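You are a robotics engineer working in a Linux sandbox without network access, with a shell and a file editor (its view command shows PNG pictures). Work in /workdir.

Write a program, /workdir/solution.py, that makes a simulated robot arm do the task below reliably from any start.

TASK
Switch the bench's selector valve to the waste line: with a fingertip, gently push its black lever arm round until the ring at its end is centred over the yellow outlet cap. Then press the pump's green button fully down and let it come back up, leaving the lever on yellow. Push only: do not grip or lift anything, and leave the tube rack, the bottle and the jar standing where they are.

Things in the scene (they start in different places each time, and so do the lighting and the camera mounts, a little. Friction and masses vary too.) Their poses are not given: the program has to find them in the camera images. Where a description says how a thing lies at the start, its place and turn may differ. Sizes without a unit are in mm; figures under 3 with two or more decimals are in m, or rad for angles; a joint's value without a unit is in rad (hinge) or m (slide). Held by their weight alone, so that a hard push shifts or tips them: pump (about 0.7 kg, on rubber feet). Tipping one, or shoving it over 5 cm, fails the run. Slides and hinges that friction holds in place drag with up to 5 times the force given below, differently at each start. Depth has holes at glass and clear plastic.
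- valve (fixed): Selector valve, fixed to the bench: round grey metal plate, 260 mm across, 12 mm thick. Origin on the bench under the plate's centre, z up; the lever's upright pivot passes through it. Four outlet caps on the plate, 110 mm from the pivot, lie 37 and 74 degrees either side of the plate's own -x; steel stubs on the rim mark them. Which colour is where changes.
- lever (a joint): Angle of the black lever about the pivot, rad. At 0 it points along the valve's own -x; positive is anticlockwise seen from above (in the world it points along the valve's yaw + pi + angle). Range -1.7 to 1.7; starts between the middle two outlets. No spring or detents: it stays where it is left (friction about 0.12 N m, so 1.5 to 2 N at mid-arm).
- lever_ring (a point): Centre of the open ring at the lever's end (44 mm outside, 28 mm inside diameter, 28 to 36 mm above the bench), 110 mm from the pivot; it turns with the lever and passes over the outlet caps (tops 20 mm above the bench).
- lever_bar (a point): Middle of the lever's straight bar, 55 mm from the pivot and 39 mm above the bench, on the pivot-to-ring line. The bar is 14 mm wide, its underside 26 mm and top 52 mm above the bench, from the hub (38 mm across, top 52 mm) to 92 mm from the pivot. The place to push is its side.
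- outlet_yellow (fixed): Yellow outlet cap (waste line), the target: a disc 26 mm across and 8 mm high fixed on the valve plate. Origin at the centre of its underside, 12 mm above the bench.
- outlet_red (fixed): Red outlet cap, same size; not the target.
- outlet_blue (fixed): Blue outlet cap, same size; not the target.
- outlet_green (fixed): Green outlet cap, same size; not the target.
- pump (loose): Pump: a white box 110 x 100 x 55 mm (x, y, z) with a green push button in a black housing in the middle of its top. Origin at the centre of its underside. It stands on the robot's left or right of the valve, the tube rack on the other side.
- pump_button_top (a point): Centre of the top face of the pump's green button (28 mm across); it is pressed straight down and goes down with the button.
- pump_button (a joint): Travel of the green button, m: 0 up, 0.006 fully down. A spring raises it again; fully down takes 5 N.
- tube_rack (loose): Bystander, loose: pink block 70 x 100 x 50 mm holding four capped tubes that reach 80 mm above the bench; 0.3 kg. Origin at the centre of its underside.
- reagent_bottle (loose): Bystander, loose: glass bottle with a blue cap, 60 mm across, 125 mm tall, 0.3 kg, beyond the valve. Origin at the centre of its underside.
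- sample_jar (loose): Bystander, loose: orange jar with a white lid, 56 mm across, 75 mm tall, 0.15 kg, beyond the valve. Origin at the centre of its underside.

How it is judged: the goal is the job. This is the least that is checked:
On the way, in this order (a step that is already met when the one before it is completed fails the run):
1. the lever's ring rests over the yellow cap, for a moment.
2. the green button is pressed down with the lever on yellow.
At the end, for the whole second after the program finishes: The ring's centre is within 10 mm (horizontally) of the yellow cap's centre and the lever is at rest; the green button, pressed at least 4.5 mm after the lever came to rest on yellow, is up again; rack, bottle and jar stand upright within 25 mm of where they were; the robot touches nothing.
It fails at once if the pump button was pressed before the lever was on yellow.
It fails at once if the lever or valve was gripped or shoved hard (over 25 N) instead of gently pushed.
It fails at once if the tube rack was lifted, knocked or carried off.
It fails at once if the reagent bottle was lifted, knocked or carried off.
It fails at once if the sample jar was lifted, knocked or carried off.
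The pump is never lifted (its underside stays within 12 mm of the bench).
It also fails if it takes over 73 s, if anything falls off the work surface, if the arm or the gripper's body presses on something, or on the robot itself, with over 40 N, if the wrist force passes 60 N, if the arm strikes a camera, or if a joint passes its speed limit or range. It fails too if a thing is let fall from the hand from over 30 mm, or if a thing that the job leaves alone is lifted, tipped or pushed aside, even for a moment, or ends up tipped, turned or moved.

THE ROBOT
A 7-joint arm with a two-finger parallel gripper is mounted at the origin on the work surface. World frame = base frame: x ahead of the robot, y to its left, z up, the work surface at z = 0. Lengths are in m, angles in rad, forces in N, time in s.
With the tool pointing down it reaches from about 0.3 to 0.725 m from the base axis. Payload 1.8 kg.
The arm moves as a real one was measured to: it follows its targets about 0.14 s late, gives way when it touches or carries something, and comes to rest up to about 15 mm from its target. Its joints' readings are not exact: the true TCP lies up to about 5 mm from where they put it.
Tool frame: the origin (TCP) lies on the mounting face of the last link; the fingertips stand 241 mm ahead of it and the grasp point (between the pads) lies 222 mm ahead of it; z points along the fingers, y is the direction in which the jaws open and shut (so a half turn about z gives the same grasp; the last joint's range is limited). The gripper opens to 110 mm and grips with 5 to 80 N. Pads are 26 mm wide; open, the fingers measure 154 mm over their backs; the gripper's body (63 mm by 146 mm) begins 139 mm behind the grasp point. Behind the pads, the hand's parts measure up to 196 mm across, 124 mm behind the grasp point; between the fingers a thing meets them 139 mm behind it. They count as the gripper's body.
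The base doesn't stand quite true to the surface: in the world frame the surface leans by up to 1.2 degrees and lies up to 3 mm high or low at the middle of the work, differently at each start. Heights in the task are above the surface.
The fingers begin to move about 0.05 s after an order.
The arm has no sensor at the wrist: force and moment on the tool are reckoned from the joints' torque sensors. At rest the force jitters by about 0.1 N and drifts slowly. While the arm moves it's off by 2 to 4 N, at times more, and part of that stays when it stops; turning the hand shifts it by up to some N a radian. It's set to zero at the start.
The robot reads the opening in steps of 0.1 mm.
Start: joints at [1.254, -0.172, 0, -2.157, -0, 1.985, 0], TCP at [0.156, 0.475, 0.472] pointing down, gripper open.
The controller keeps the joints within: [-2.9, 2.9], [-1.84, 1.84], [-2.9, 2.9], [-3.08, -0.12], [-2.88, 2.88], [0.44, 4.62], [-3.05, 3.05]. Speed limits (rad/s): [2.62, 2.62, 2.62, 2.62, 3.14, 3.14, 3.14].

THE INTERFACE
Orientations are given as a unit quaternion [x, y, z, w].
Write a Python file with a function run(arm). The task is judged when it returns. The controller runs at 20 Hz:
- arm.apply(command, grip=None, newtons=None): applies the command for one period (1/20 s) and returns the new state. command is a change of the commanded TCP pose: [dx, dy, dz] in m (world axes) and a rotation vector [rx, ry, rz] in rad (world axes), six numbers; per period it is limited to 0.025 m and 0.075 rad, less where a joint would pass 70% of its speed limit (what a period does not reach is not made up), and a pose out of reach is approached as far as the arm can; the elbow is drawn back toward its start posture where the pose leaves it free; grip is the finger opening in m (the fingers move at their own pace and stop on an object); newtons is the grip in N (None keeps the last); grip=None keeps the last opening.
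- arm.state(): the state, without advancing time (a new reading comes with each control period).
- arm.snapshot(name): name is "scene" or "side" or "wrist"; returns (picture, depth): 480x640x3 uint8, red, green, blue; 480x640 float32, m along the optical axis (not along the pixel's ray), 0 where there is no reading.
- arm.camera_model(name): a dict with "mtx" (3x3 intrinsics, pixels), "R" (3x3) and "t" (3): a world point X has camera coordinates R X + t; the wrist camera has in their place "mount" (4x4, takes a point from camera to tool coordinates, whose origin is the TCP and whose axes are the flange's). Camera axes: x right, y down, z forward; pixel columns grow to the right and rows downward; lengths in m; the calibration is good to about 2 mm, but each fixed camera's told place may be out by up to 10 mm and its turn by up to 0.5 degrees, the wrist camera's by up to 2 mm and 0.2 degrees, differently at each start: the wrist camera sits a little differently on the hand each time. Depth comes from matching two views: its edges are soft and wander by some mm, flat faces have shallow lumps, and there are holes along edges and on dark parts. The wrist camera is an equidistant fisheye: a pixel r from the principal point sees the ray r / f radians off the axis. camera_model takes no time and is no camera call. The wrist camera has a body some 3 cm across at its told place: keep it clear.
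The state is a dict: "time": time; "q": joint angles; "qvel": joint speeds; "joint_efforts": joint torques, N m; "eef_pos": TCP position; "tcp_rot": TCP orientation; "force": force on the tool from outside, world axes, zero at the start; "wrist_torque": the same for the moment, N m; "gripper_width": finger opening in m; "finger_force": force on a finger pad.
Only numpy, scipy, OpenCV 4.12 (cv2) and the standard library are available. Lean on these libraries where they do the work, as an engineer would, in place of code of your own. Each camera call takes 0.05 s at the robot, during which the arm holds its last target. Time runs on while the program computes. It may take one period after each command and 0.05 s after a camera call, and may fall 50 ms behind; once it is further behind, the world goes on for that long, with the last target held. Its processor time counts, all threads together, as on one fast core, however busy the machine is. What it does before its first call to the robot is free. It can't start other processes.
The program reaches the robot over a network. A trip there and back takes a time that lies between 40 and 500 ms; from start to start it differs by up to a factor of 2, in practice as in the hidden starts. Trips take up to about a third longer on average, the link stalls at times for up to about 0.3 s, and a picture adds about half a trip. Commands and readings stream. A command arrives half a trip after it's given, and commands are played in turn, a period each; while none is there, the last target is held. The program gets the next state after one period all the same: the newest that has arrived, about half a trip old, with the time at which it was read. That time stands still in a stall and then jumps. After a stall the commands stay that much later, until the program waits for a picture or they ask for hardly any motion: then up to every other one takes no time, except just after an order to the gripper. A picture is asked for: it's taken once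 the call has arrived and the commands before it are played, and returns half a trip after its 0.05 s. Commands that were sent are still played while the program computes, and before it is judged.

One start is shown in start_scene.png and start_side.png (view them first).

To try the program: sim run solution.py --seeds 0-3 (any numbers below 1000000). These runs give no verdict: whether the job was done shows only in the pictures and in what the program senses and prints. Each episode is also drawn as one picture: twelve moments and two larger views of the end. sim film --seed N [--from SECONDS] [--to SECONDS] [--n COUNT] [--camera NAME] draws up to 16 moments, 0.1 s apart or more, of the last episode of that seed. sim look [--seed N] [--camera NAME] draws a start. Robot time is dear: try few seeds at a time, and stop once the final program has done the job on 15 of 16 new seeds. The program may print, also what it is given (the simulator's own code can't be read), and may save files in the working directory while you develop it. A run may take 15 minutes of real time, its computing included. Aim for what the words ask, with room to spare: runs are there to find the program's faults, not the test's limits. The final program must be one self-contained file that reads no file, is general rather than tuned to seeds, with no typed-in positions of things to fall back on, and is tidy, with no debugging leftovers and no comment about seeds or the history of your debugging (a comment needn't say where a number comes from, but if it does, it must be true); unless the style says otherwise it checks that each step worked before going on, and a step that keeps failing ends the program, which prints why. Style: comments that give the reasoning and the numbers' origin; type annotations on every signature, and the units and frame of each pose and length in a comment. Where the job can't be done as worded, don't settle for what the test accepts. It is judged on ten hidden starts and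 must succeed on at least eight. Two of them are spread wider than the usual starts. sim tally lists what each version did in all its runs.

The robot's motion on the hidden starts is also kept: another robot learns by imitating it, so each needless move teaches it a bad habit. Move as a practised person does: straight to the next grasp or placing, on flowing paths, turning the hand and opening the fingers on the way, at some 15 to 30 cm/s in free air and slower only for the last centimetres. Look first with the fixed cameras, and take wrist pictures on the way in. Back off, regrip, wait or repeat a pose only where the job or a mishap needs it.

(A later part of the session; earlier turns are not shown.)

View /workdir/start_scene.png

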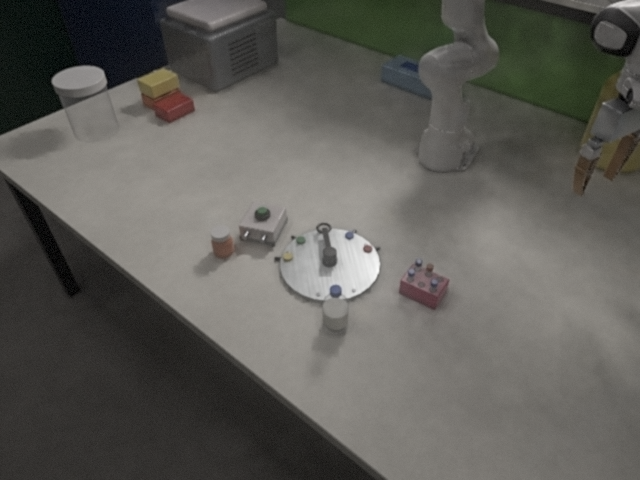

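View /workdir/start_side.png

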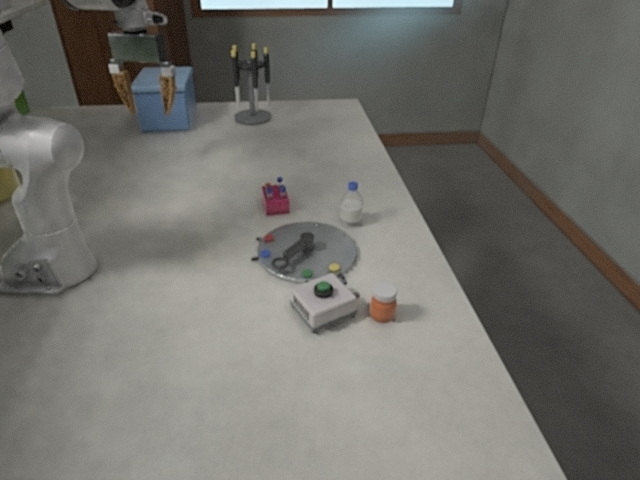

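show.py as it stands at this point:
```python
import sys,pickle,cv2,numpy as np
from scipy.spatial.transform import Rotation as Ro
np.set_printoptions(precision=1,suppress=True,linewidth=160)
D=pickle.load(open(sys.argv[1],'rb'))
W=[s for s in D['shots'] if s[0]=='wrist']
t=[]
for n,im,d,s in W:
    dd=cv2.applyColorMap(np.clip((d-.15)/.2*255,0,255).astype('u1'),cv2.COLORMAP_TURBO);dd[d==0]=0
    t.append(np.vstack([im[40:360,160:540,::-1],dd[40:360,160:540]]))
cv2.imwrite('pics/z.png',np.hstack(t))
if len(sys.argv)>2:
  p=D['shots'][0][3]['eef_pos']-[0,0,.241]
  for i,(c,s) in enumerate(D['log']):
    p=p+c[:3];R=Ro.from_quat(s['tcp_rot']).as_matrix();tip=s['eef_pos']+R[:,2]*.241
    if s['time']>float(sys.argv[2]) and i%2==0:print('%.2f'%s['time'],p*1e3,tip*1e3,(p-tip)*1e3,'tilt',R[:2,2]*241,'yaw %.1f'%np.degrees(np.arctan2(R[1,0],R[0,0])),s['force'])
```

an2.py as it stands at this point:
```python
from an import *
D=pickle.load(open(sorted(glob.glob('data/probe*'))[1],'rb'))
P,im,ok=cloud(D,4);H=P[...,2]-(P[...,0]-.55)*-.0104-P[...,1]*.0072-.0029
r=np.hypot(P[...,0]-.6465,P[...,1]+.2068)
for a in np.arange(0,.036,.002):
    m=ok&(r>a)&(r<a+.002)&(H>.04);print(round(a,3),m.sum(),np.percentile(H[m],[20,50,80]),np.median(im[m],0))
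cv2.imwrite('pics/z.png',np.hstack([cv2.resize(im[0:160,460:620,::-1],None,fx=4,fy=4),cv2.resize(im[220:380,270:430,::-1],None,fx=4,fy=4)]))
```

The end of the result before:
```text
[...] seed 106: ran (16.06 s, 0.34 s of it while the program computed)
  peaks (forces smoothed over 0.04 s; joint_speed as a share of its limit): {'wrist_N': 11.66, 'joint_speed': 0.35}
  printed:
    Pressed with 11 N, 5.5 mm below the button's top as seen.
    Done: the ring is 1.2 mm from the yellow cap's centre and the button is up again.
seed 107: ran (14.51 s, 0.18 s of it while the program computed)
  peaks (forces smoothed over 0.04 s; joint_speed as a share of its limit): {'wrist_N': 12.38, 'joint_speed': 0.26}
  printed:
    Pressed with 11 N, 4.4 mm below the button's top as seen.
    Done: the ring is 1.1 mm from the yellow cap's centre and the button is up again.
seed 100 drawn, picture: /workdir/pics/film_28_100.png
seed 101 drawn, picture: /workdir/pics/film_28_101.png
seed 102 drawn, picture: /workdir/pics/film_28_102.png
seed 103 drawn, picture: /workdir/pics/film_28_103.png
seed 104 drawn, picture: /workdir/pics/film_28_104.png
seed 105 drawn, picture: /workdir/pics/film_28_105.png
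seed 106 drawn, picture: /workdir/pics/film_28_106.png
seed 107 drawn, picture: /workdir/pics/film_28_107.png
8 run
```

```bash
cd /workdir; sim run solution.py --seeds 108-115 | grep -v drawn; mv data/run_* old; cp pics/film_28_102.png pics/keep_102.png; cat solution.py rec.txt > dev.py; sim run dev.py --seeds 102; python3 show.py data/run_* 11.3 | cut -c1-200; python3 - <<'E'
import glob,cv2,numpy as np,re
for k,rng in enumerate((range(100,108),range(108,116))):
    t=[]
    for s in rng:
        f=sorted(glob.glob(f'pics/film_*_{s}.png'),key=lambda x:int(x.split('_')[1]))[0];im=cv2.imread(f)
        a=np.hstack([cv2.resize(im[0:225,0:300][60:200,70:250],None,fx=1.2,fy=1.2),cv2.resize(im[450:675,900:1200][60:200,70:250],None,fx=1.2,fy=1.2)])
        a=cv2.resize(a,(480,187));w=cv2.resize(im[675:1125,:600],(480,360));x=np.vstack([a,w]);cv2.putText(x,str(s),(5,210),0,.7,(0,255,255),2);t.append(x)
    cv2.imwrite(f'pics/m{k}.png',np.vstack([np.hstack(t[:4]),np.hstack(t[4:])]))
E
```

View /workdir/pics/m0.png

View /workdir/pics/m1.png

```text
seed 108: ran (15.09 s, 0.28 s of it while the program computed)
  peaks (forces smoothed over 0.04 s; joint_speed as a share of its limit): {'wrist_N': 9.66, 'joint_speed': 0.27}
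  printed:
    Pressed with 11 N, 4.9 mm below the button's top as seen.
    Done: the ring is 0.3 mm from the yellow cap's centre and the button is up again.
seed 109: ran (15.43 s, 0.27 s of it while the program computed)
  peaks (forces smoothed over 0.04 s; joint_speed as a share of its limit): {'wrist_N': 11.94, 'joint_speed': 0.29}
  printed:
    Pressed with 12 N, 6.1 mm below the button's top as seen.
    Done: the ring is 1.3 mm from the yellow cap's centre and the button is up again.
seed 110: ran (15.12 s, 0.29 s of it while the program computed)
  peaks (forces smoothed over 0.04 s; joint_speed as a share of its limit): {'wrist_N': 11.71, 'joint_speed': 0.22}
  printed:
    Pressed with 11 N, 6.6 mm below the button's top as seen.
    Done: the ring is 0.2 mm from the yellow cap's centre and the button is up again.
seed 111: ran (15.57 s, 0.31 s of it while the program computed)
  peaks (forces smoothed over 0.04 s; joint_speed as a share of its limit): {'wrist_N': 14.23, 'joint_speed': 0.33}
  printed:
    Pressed with 11 N, 6.6 mm below the button's top as seen.
    Done: the ring is 0.7 mm from the yellow cap's centre and the button is up again.
seed 112: ran (13.95 s, 0.1 s of it while the program computed)
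  peaks (forces smoothed over 0.04 s; joint_speed as a share of its limit): {'wrist_N': 12.81, 'joint_speed': 0.22}
  printed:
    Pressed with 11 N, 5.9 mm below the button's top as seen.
    Done: the ring is 1.8 mm from the yellow cap's centre and the button is up again.
seed 113: ran (14.64 s, 0.09 s of it while the program computed)
  peaks (forces smoothed over 0.04 s; joint_speed as a share of its limit): {'wrist_N': 12.04, 'joint_speed': 0.27}
  printed:
    Pressed with 11 N, 5.6 mm below the button's top as seen.
    Done: the ring is 1.5 mm from the yellow cap's centre and the button is up again.
seed 114: ran (15.28 s, 0.16 s of it while the program computed)
  peaks (forces smoothed over 0.04 s; joint_speed as a share of its limit): {'wrist_N': 14.63, 'joint_speed': 0.33}
  printed:
    Pressed with 12 N, 4.7 mm below the button's top as seen.
    Done: the ring is 1.4 mm from the yellow cap's centre and the button is up again.
seed 115: ran (16.17 s, 0.24 s of it while the program computed)
  peaks (forces smoothed over 0.04 s; joint_speed as a share of its limit): {'wrist_N': 12.83, 'joint_speed': 0.4}
  printed:
    Pressed with 11 N, 4.7 mm below the button's top as seen.
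    Done: the ring is 1.3 mm from the yellow cap's centre and the button is up again.
8 run
seed 102: ran (14.82 s, 0.08 s of it while the program computed)
  peaks (forces smoothed over 0.04 s; joint_speed as a share of its limit): {'wrist_N': 14.58, 'joint_speed': 0.36}
  printed:
    0.34 survey piv [ 0.6453 -0.0146] lever 187.7 yellow 257.3 btn [0.4498 0.2804] tip [0.1564 0.4751 0.2313] aim-tip [-0.  0. -0.]
    3.66 look_at_valve piv [ 0.6464 -0.0134] lever 186.30 yellow 256.93 tip [0.5653 0.01   0.0839] aim-tip [5.8 1.7 4.7]
    6.59 look_at_lever piv [ 0.6464 -0.0134] lever 252.25 yellow 256.93 tip [ 0.6062 -0.0705  0.0311] aim-tip [ 8.8 -5.5 -2.4]
    7.20 look_at_lever piv [ 0.6464 -0.0134] lever 256.72 yellow 256.93 tip [ 0.6109 -0.0725  0.0311] aim-tip [ 6.7 -4.7 -2.3]
    10.11 look_at_button (array([0.4532, 0.2886]), array([0.0779, 0.0218])) tip [0.4379 0.2867 0.1449] aim-tip [-4.8  0.3 -5.2]
    Pressed with 13 N, 3.6 mm below the button's top as seen.
    13.49 look_at_button (array([0.4528, 0.2895]), array([0.0779, 0.0214])) tip [0.4441 0.2969 0.1367] aim-tip [-7.6 -1.7  3.2]
    Done: the ring is 0.4 mm from the yellow cap's centre and the button is up again.
    data/run_21832463.pkl
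seed 102 drawn, picture: /workdir/pics/film_37_102.png
1 run
11.35 [454.2 290.6  66.5] [452.5 290.9  77.6] [  1.7  -0.3 -11.1] tilt [-4.2  2. ] yaw -21.1 [ 0.7 -0.4  6.6]
11.45 [454.2 290.6  63. ] [452.5 290.9  76.5] [  1.7  -0.3 -13.5] tilt [-3.7  2.1] yaw -21.1 [ 0.7 -0.5  6.4]
11.56 [454.2 290.6  59.8] [452.5 290.9  74.8] [  1.7  -0.3 -15. ] tilt [-3.1  2.3] yaw -21.1 [-0.6  0.2  5.8]
11.65 [454.2 290.6  58.5] [452.7 290.9  74.4] [  1.6  -0.3 -15.8] tilt [-2.8  2.3] yaw -21.1 [-2.1  0.3 11.5]
11.73 [454.2 290.6  58.4] [452.7 290.9  74.3] [  1.6  -0.3 -15.9] tilt [-2.8  2.2] yaw -21.1 [-2.3  0.2 12.8]
11.73 [454.2 290.6  56. ] [452.7 290.9  74.3] [  1.6  -0.3 -18.3] tilt [-2.8  2.2] yaw -21.1 [-2.3  0.2 12.8]
11.95 [454.2 290.6  54.9] [452.7 290.9  74.2] [  1.6  -0.4 -19.4] tilt [-2.6  1.9] yaw -21.0 [-2.6 -0.2 13.3]
12.05 [454.2 290.6  56.2] [452.7 290.9  74.2] [  1.5  -0.3 -18. ] tilt [-2.6  1.9] yaw -21.0 [-3.2 -0.4 13.8]
12.16 [454.2 290.6  62.3] [452.7 290.9  74.2] [  1.5  -0.4 -11.9] tilt [-2.5  1.8] yaw -21.0 [-3.3 -0.9 14. ]
12.25 [454.2 290.6  74.3] [452.7 290.9  74.2] [ 1.5 -0.3  0.1] tilt [-2.4  1.7] yaw -21.0 [-3.1 -0.9 14.5]
12.35 [453.7 290.8  92.1] [452.7 290.9  74.1] [ 1.  -0.1 17.9] tilt [-2.4  1.6] yaw -21.0 [-3.4 -1.2 14.5]
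12.46 [451.1 291.8 112. ] [452.9 291.   74.5] [-1.8  0.8 37.5] tilt [-2.2  1.5] yaw -21.0 [-3.6 -0.2  9.9]
12.55 [445.4 294.1 126.8] [452.7 290.9  75.3] [-7.3  3.2 51.5] tilt [-2.1  1.4] yaw -21.0 [-2.   1.1  3.6]
12.66 [440.2 296.1 135.3] [452.6 290.9  80.3] [-12.4   5.2  55. ] tilt [-2.3  0.9] yaw -20.9 [1.2 0.4 0.6]
12.75 [437.9 297.1 138.8] [453.  291.3  90.5] [-15.1   5.8  48.3] tilt [-2.3  0.3] yaw -20.8 [ 0.2 -0.  -2.3]
12.86 [437.5 297.2 139.4] [452.1 292.8 106.9] [-14.6   4.5  32.4] tilt [-1.6 -0.2] yaw -20.7 [ 2.1  0.5 -2.4]
12.95 [437.5 297.2 139.4] [449.3 294.8 120.4] [-11.9   2.4  19. ] tilt [-0.5 -0.3] yaw -20.7 [ 1.3  0.6 -0.7]
13.06 [437.5 297.2 139.4] [445.4 297.1 131.6] [-7.9  0.1  7.7] tilt [ 0.7 -0.4] yaw -20.6 [ 1.3  1.  -1.5]
13.15 [437.5 297.2 139.4] [443.6 298.5 136.1] [-6.2 -1.3  3.2] tilt [ 1.3 -0.3] yaw -20.5 [0.2 0.2 0.8]
```

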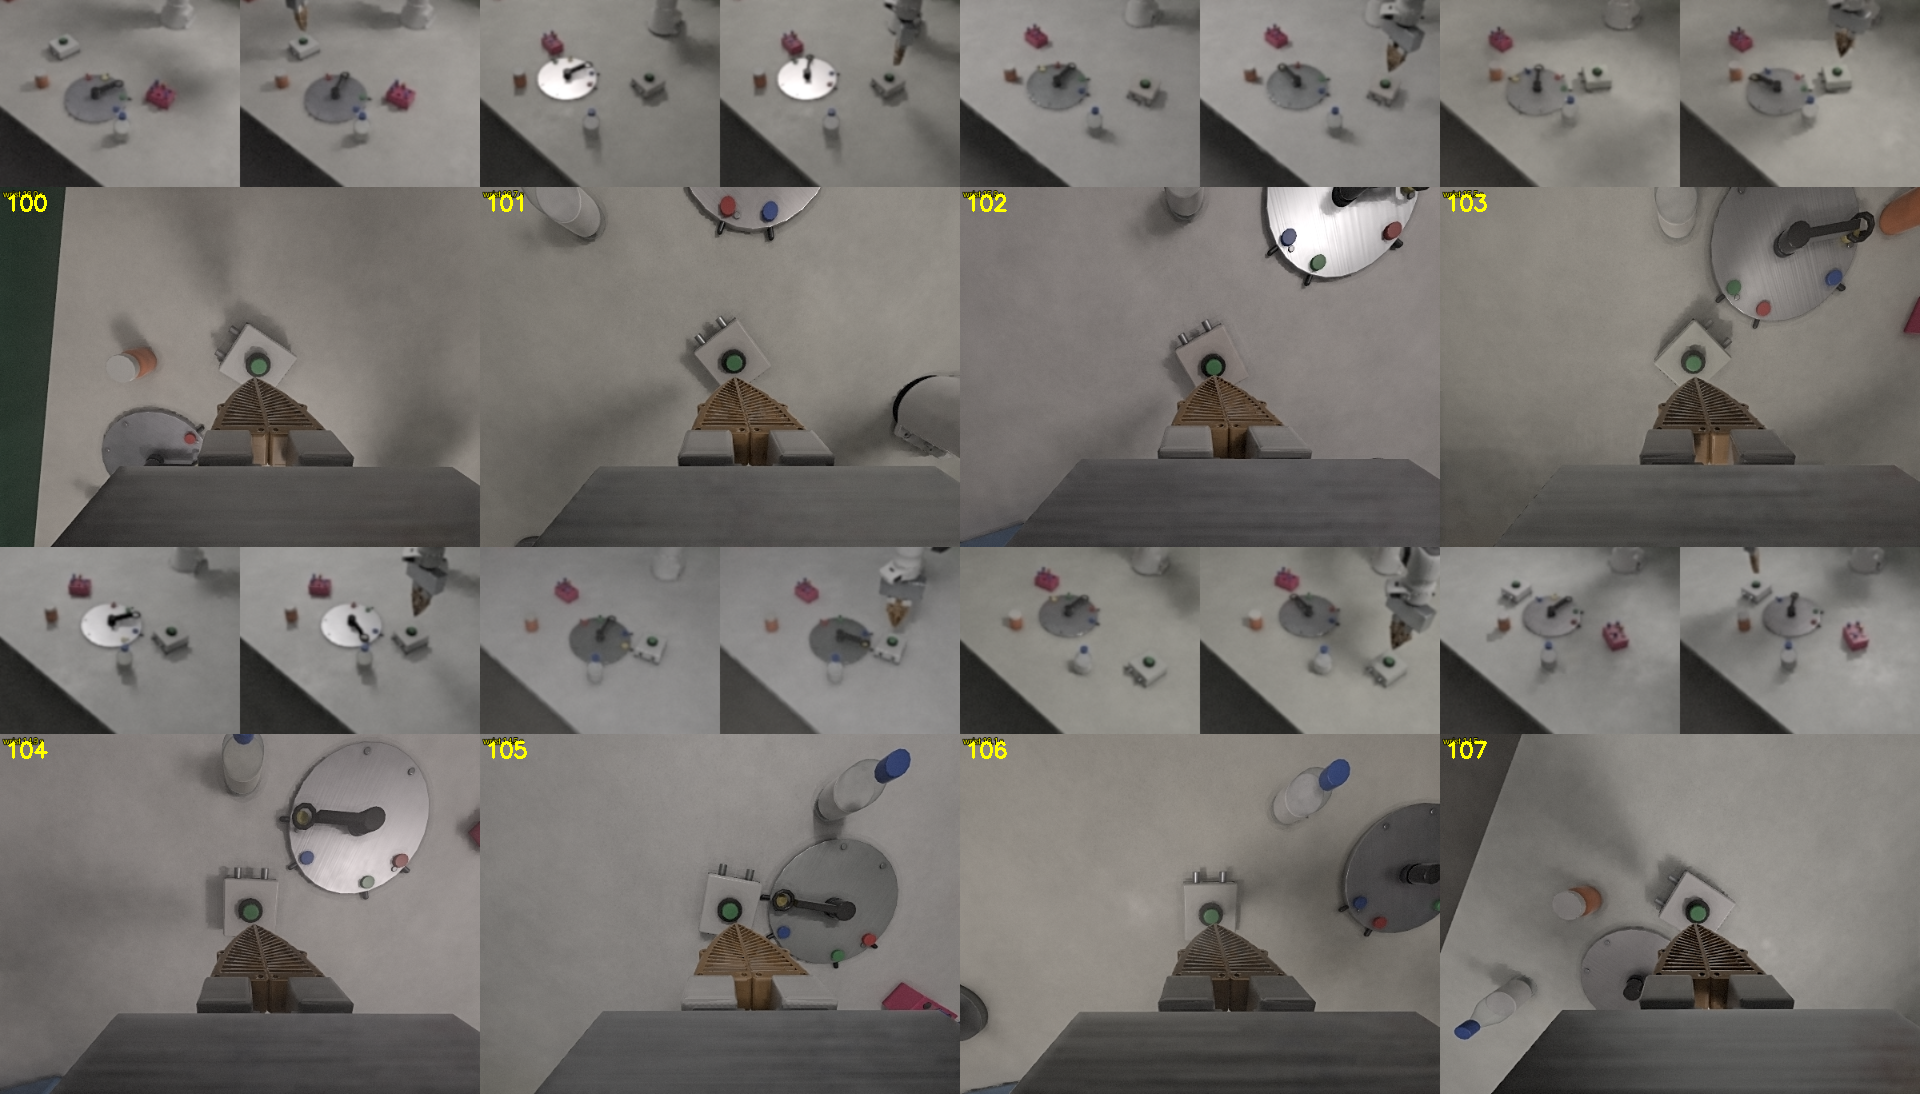

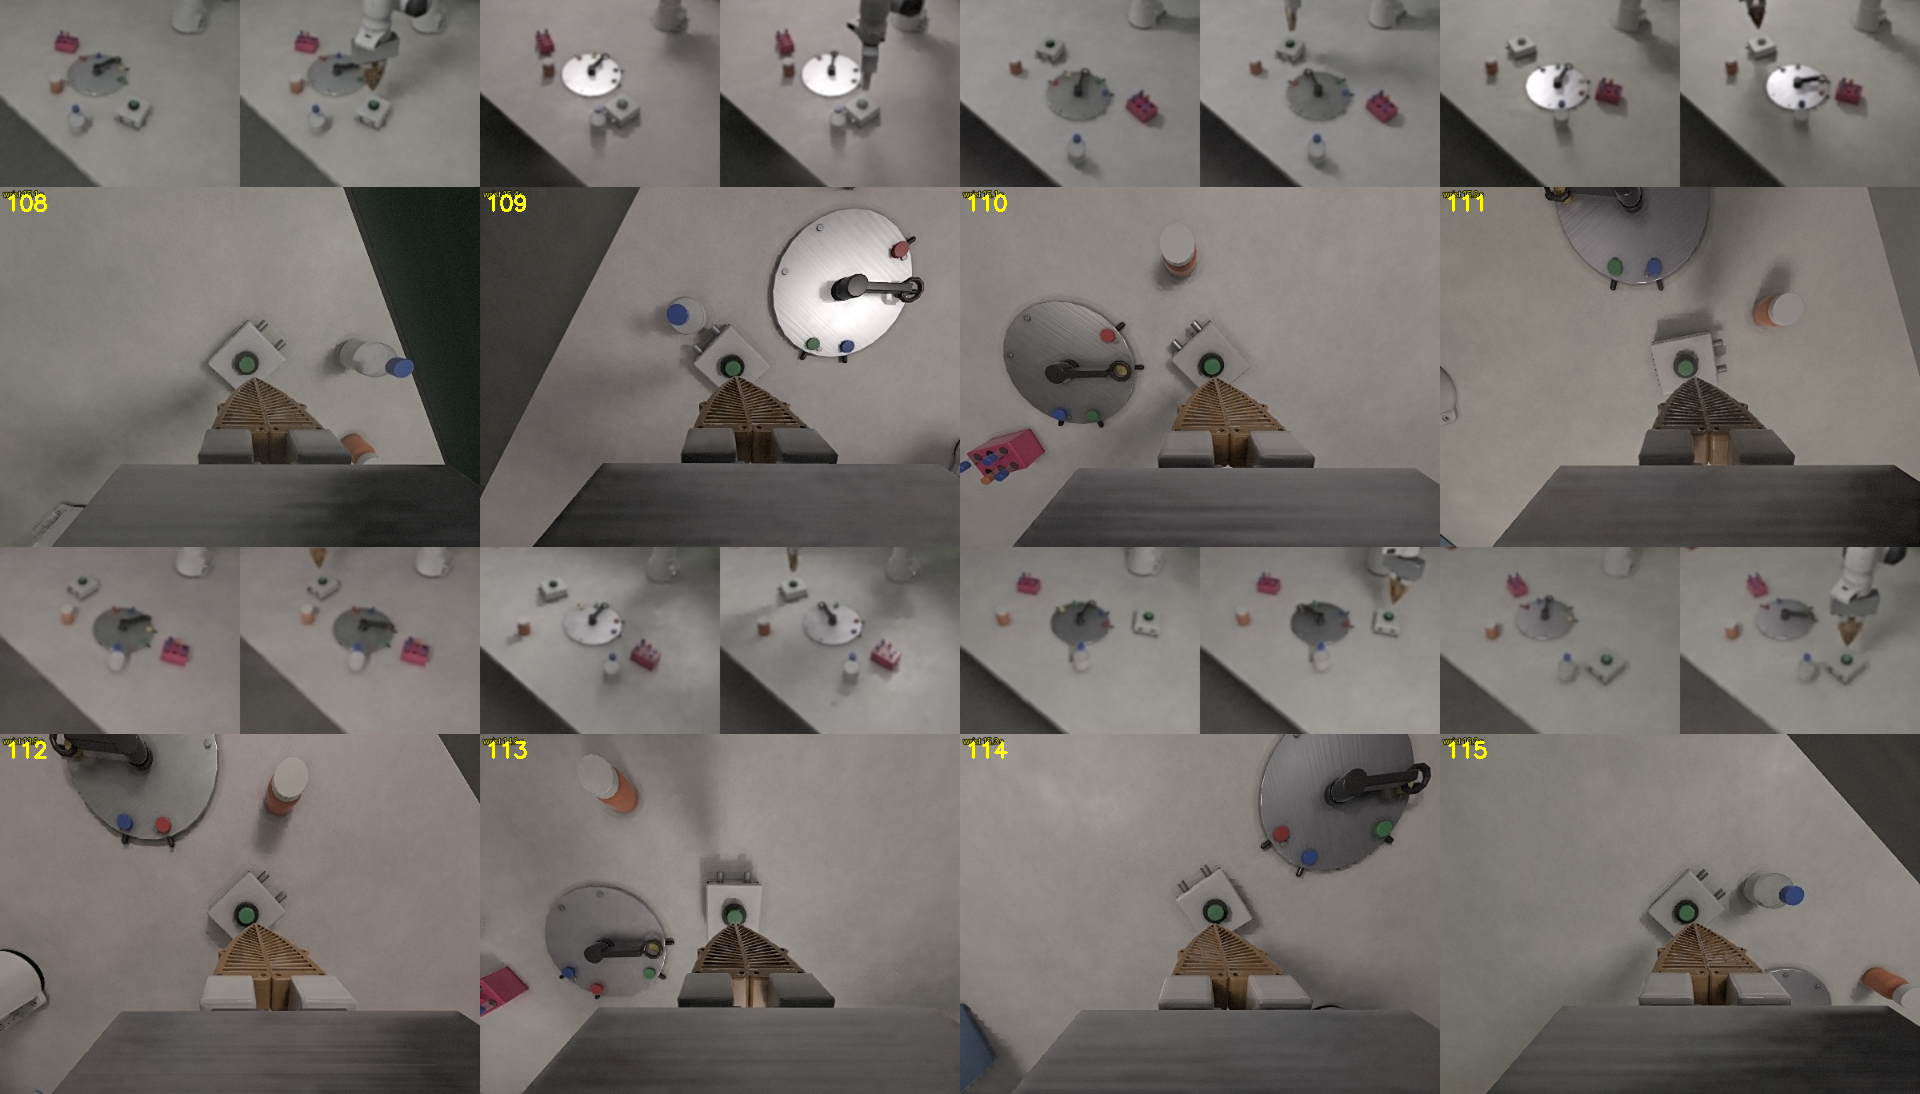

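```bash
cd /workdir; python3 - <<'E'
import glob,cv2,numpy as np
t=[]
for s in(100,101,102,106,107,108,112,115):
    f=sorted(glob.glob(f'pics/film_*_{s}.png'),key=lambda x:int(x.split('_')[1]))[0];im=cv2.imread(f)[675:1125,600:]
    x=cv2.resize(im[150:320,190:410],None,fx=2.2,fy=2.2,interpolation=cv2.INTER_CUBIC);cv2.putText(x,str(s),(5,22),0,.7,(0,255,255),2);t.append(x)
cv2.imwrite('pics/z.png',np.vstack([np.hstack(t[:4]),np.hstack(t[4:])]))
E
sim tally; grep -n -i "seed\|debug\|open(\|pickle" solution.py; python3 -m pyflakes solution.py 2>&1 | head -3
```

View /workdir/pics/z.png

```text
version 1, probe.py: 2 runs, on seeds 0-1; peak wrist force 1 N, highest fall 0 mm, largest shift of a thing to be left alone 0 mm
version 2, dev.py: 2 runs, on seeds 0-1; peak wrist force 10 N, highest fall 0 mm, largest shift of a thing to be left alone 0 mm
version 3, dev.py: 3 runs, on seeds 0-2; peak wrist force 12 N, highest fall 0 mm, largest shift of a thing to be left alone 0 mm
version 4, dev.py: 5 runs, on seeds 2-6; peak wrist force 12 N, highest fall 0 mm, largest shift of a thing to be left alone 0 mm
version 5, dev.py: 5 runs, on seeds 4,7-10; peak wrist force 17 N, highest fall 0 mm, largest shift of a thing to be left alone 0 mm
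version 6, dev.py: 3 runs, on seeds 7,9,11; peak wrist force 16 N, highest fall 0 mm, largest shift of a thing to be left alone 0 mm
version 7, solution.py as it stands: 16 runs, on seeds 100-115; peak wrist force 16 N, highest fall 0 mm, largest shift of a thing to be left alone 0 mm
version 8, dev.py: 1 runs, on seeds 102; peak wrist force 15 N, highest fall 0 mm, largest shift of a thing to be left alone 0 mm
188:    seeds = xy[np.argsort(-tint)[:150]]
189:    centre = seeds[((np.linalg.norm(seeds[:, None] - xy, axis=2) < radius) @ tint).argmax()]
```

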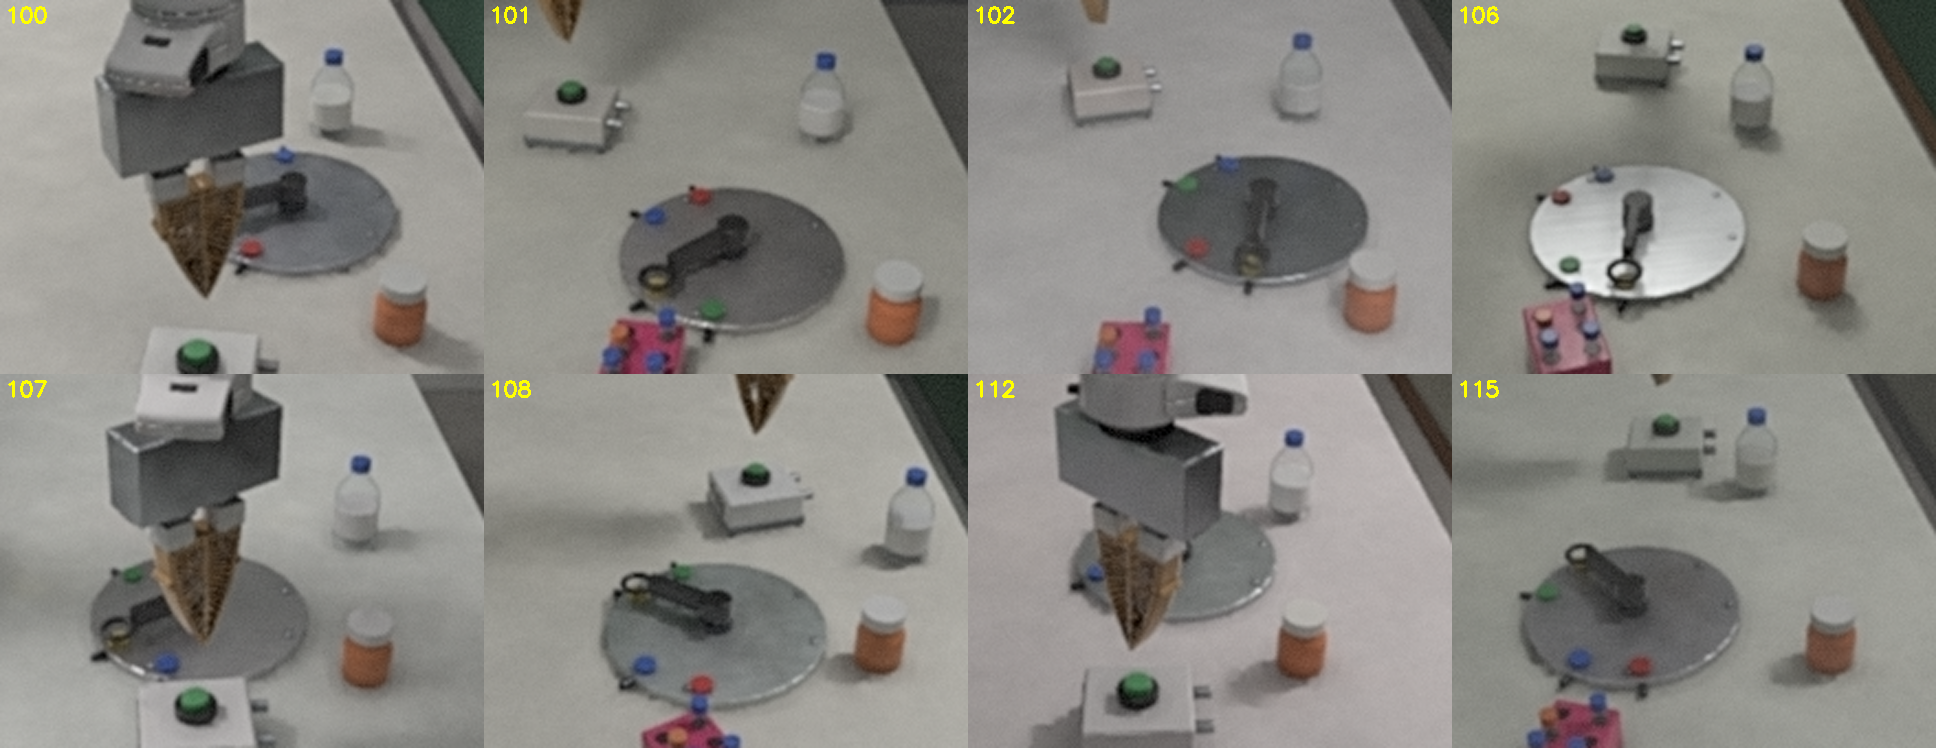

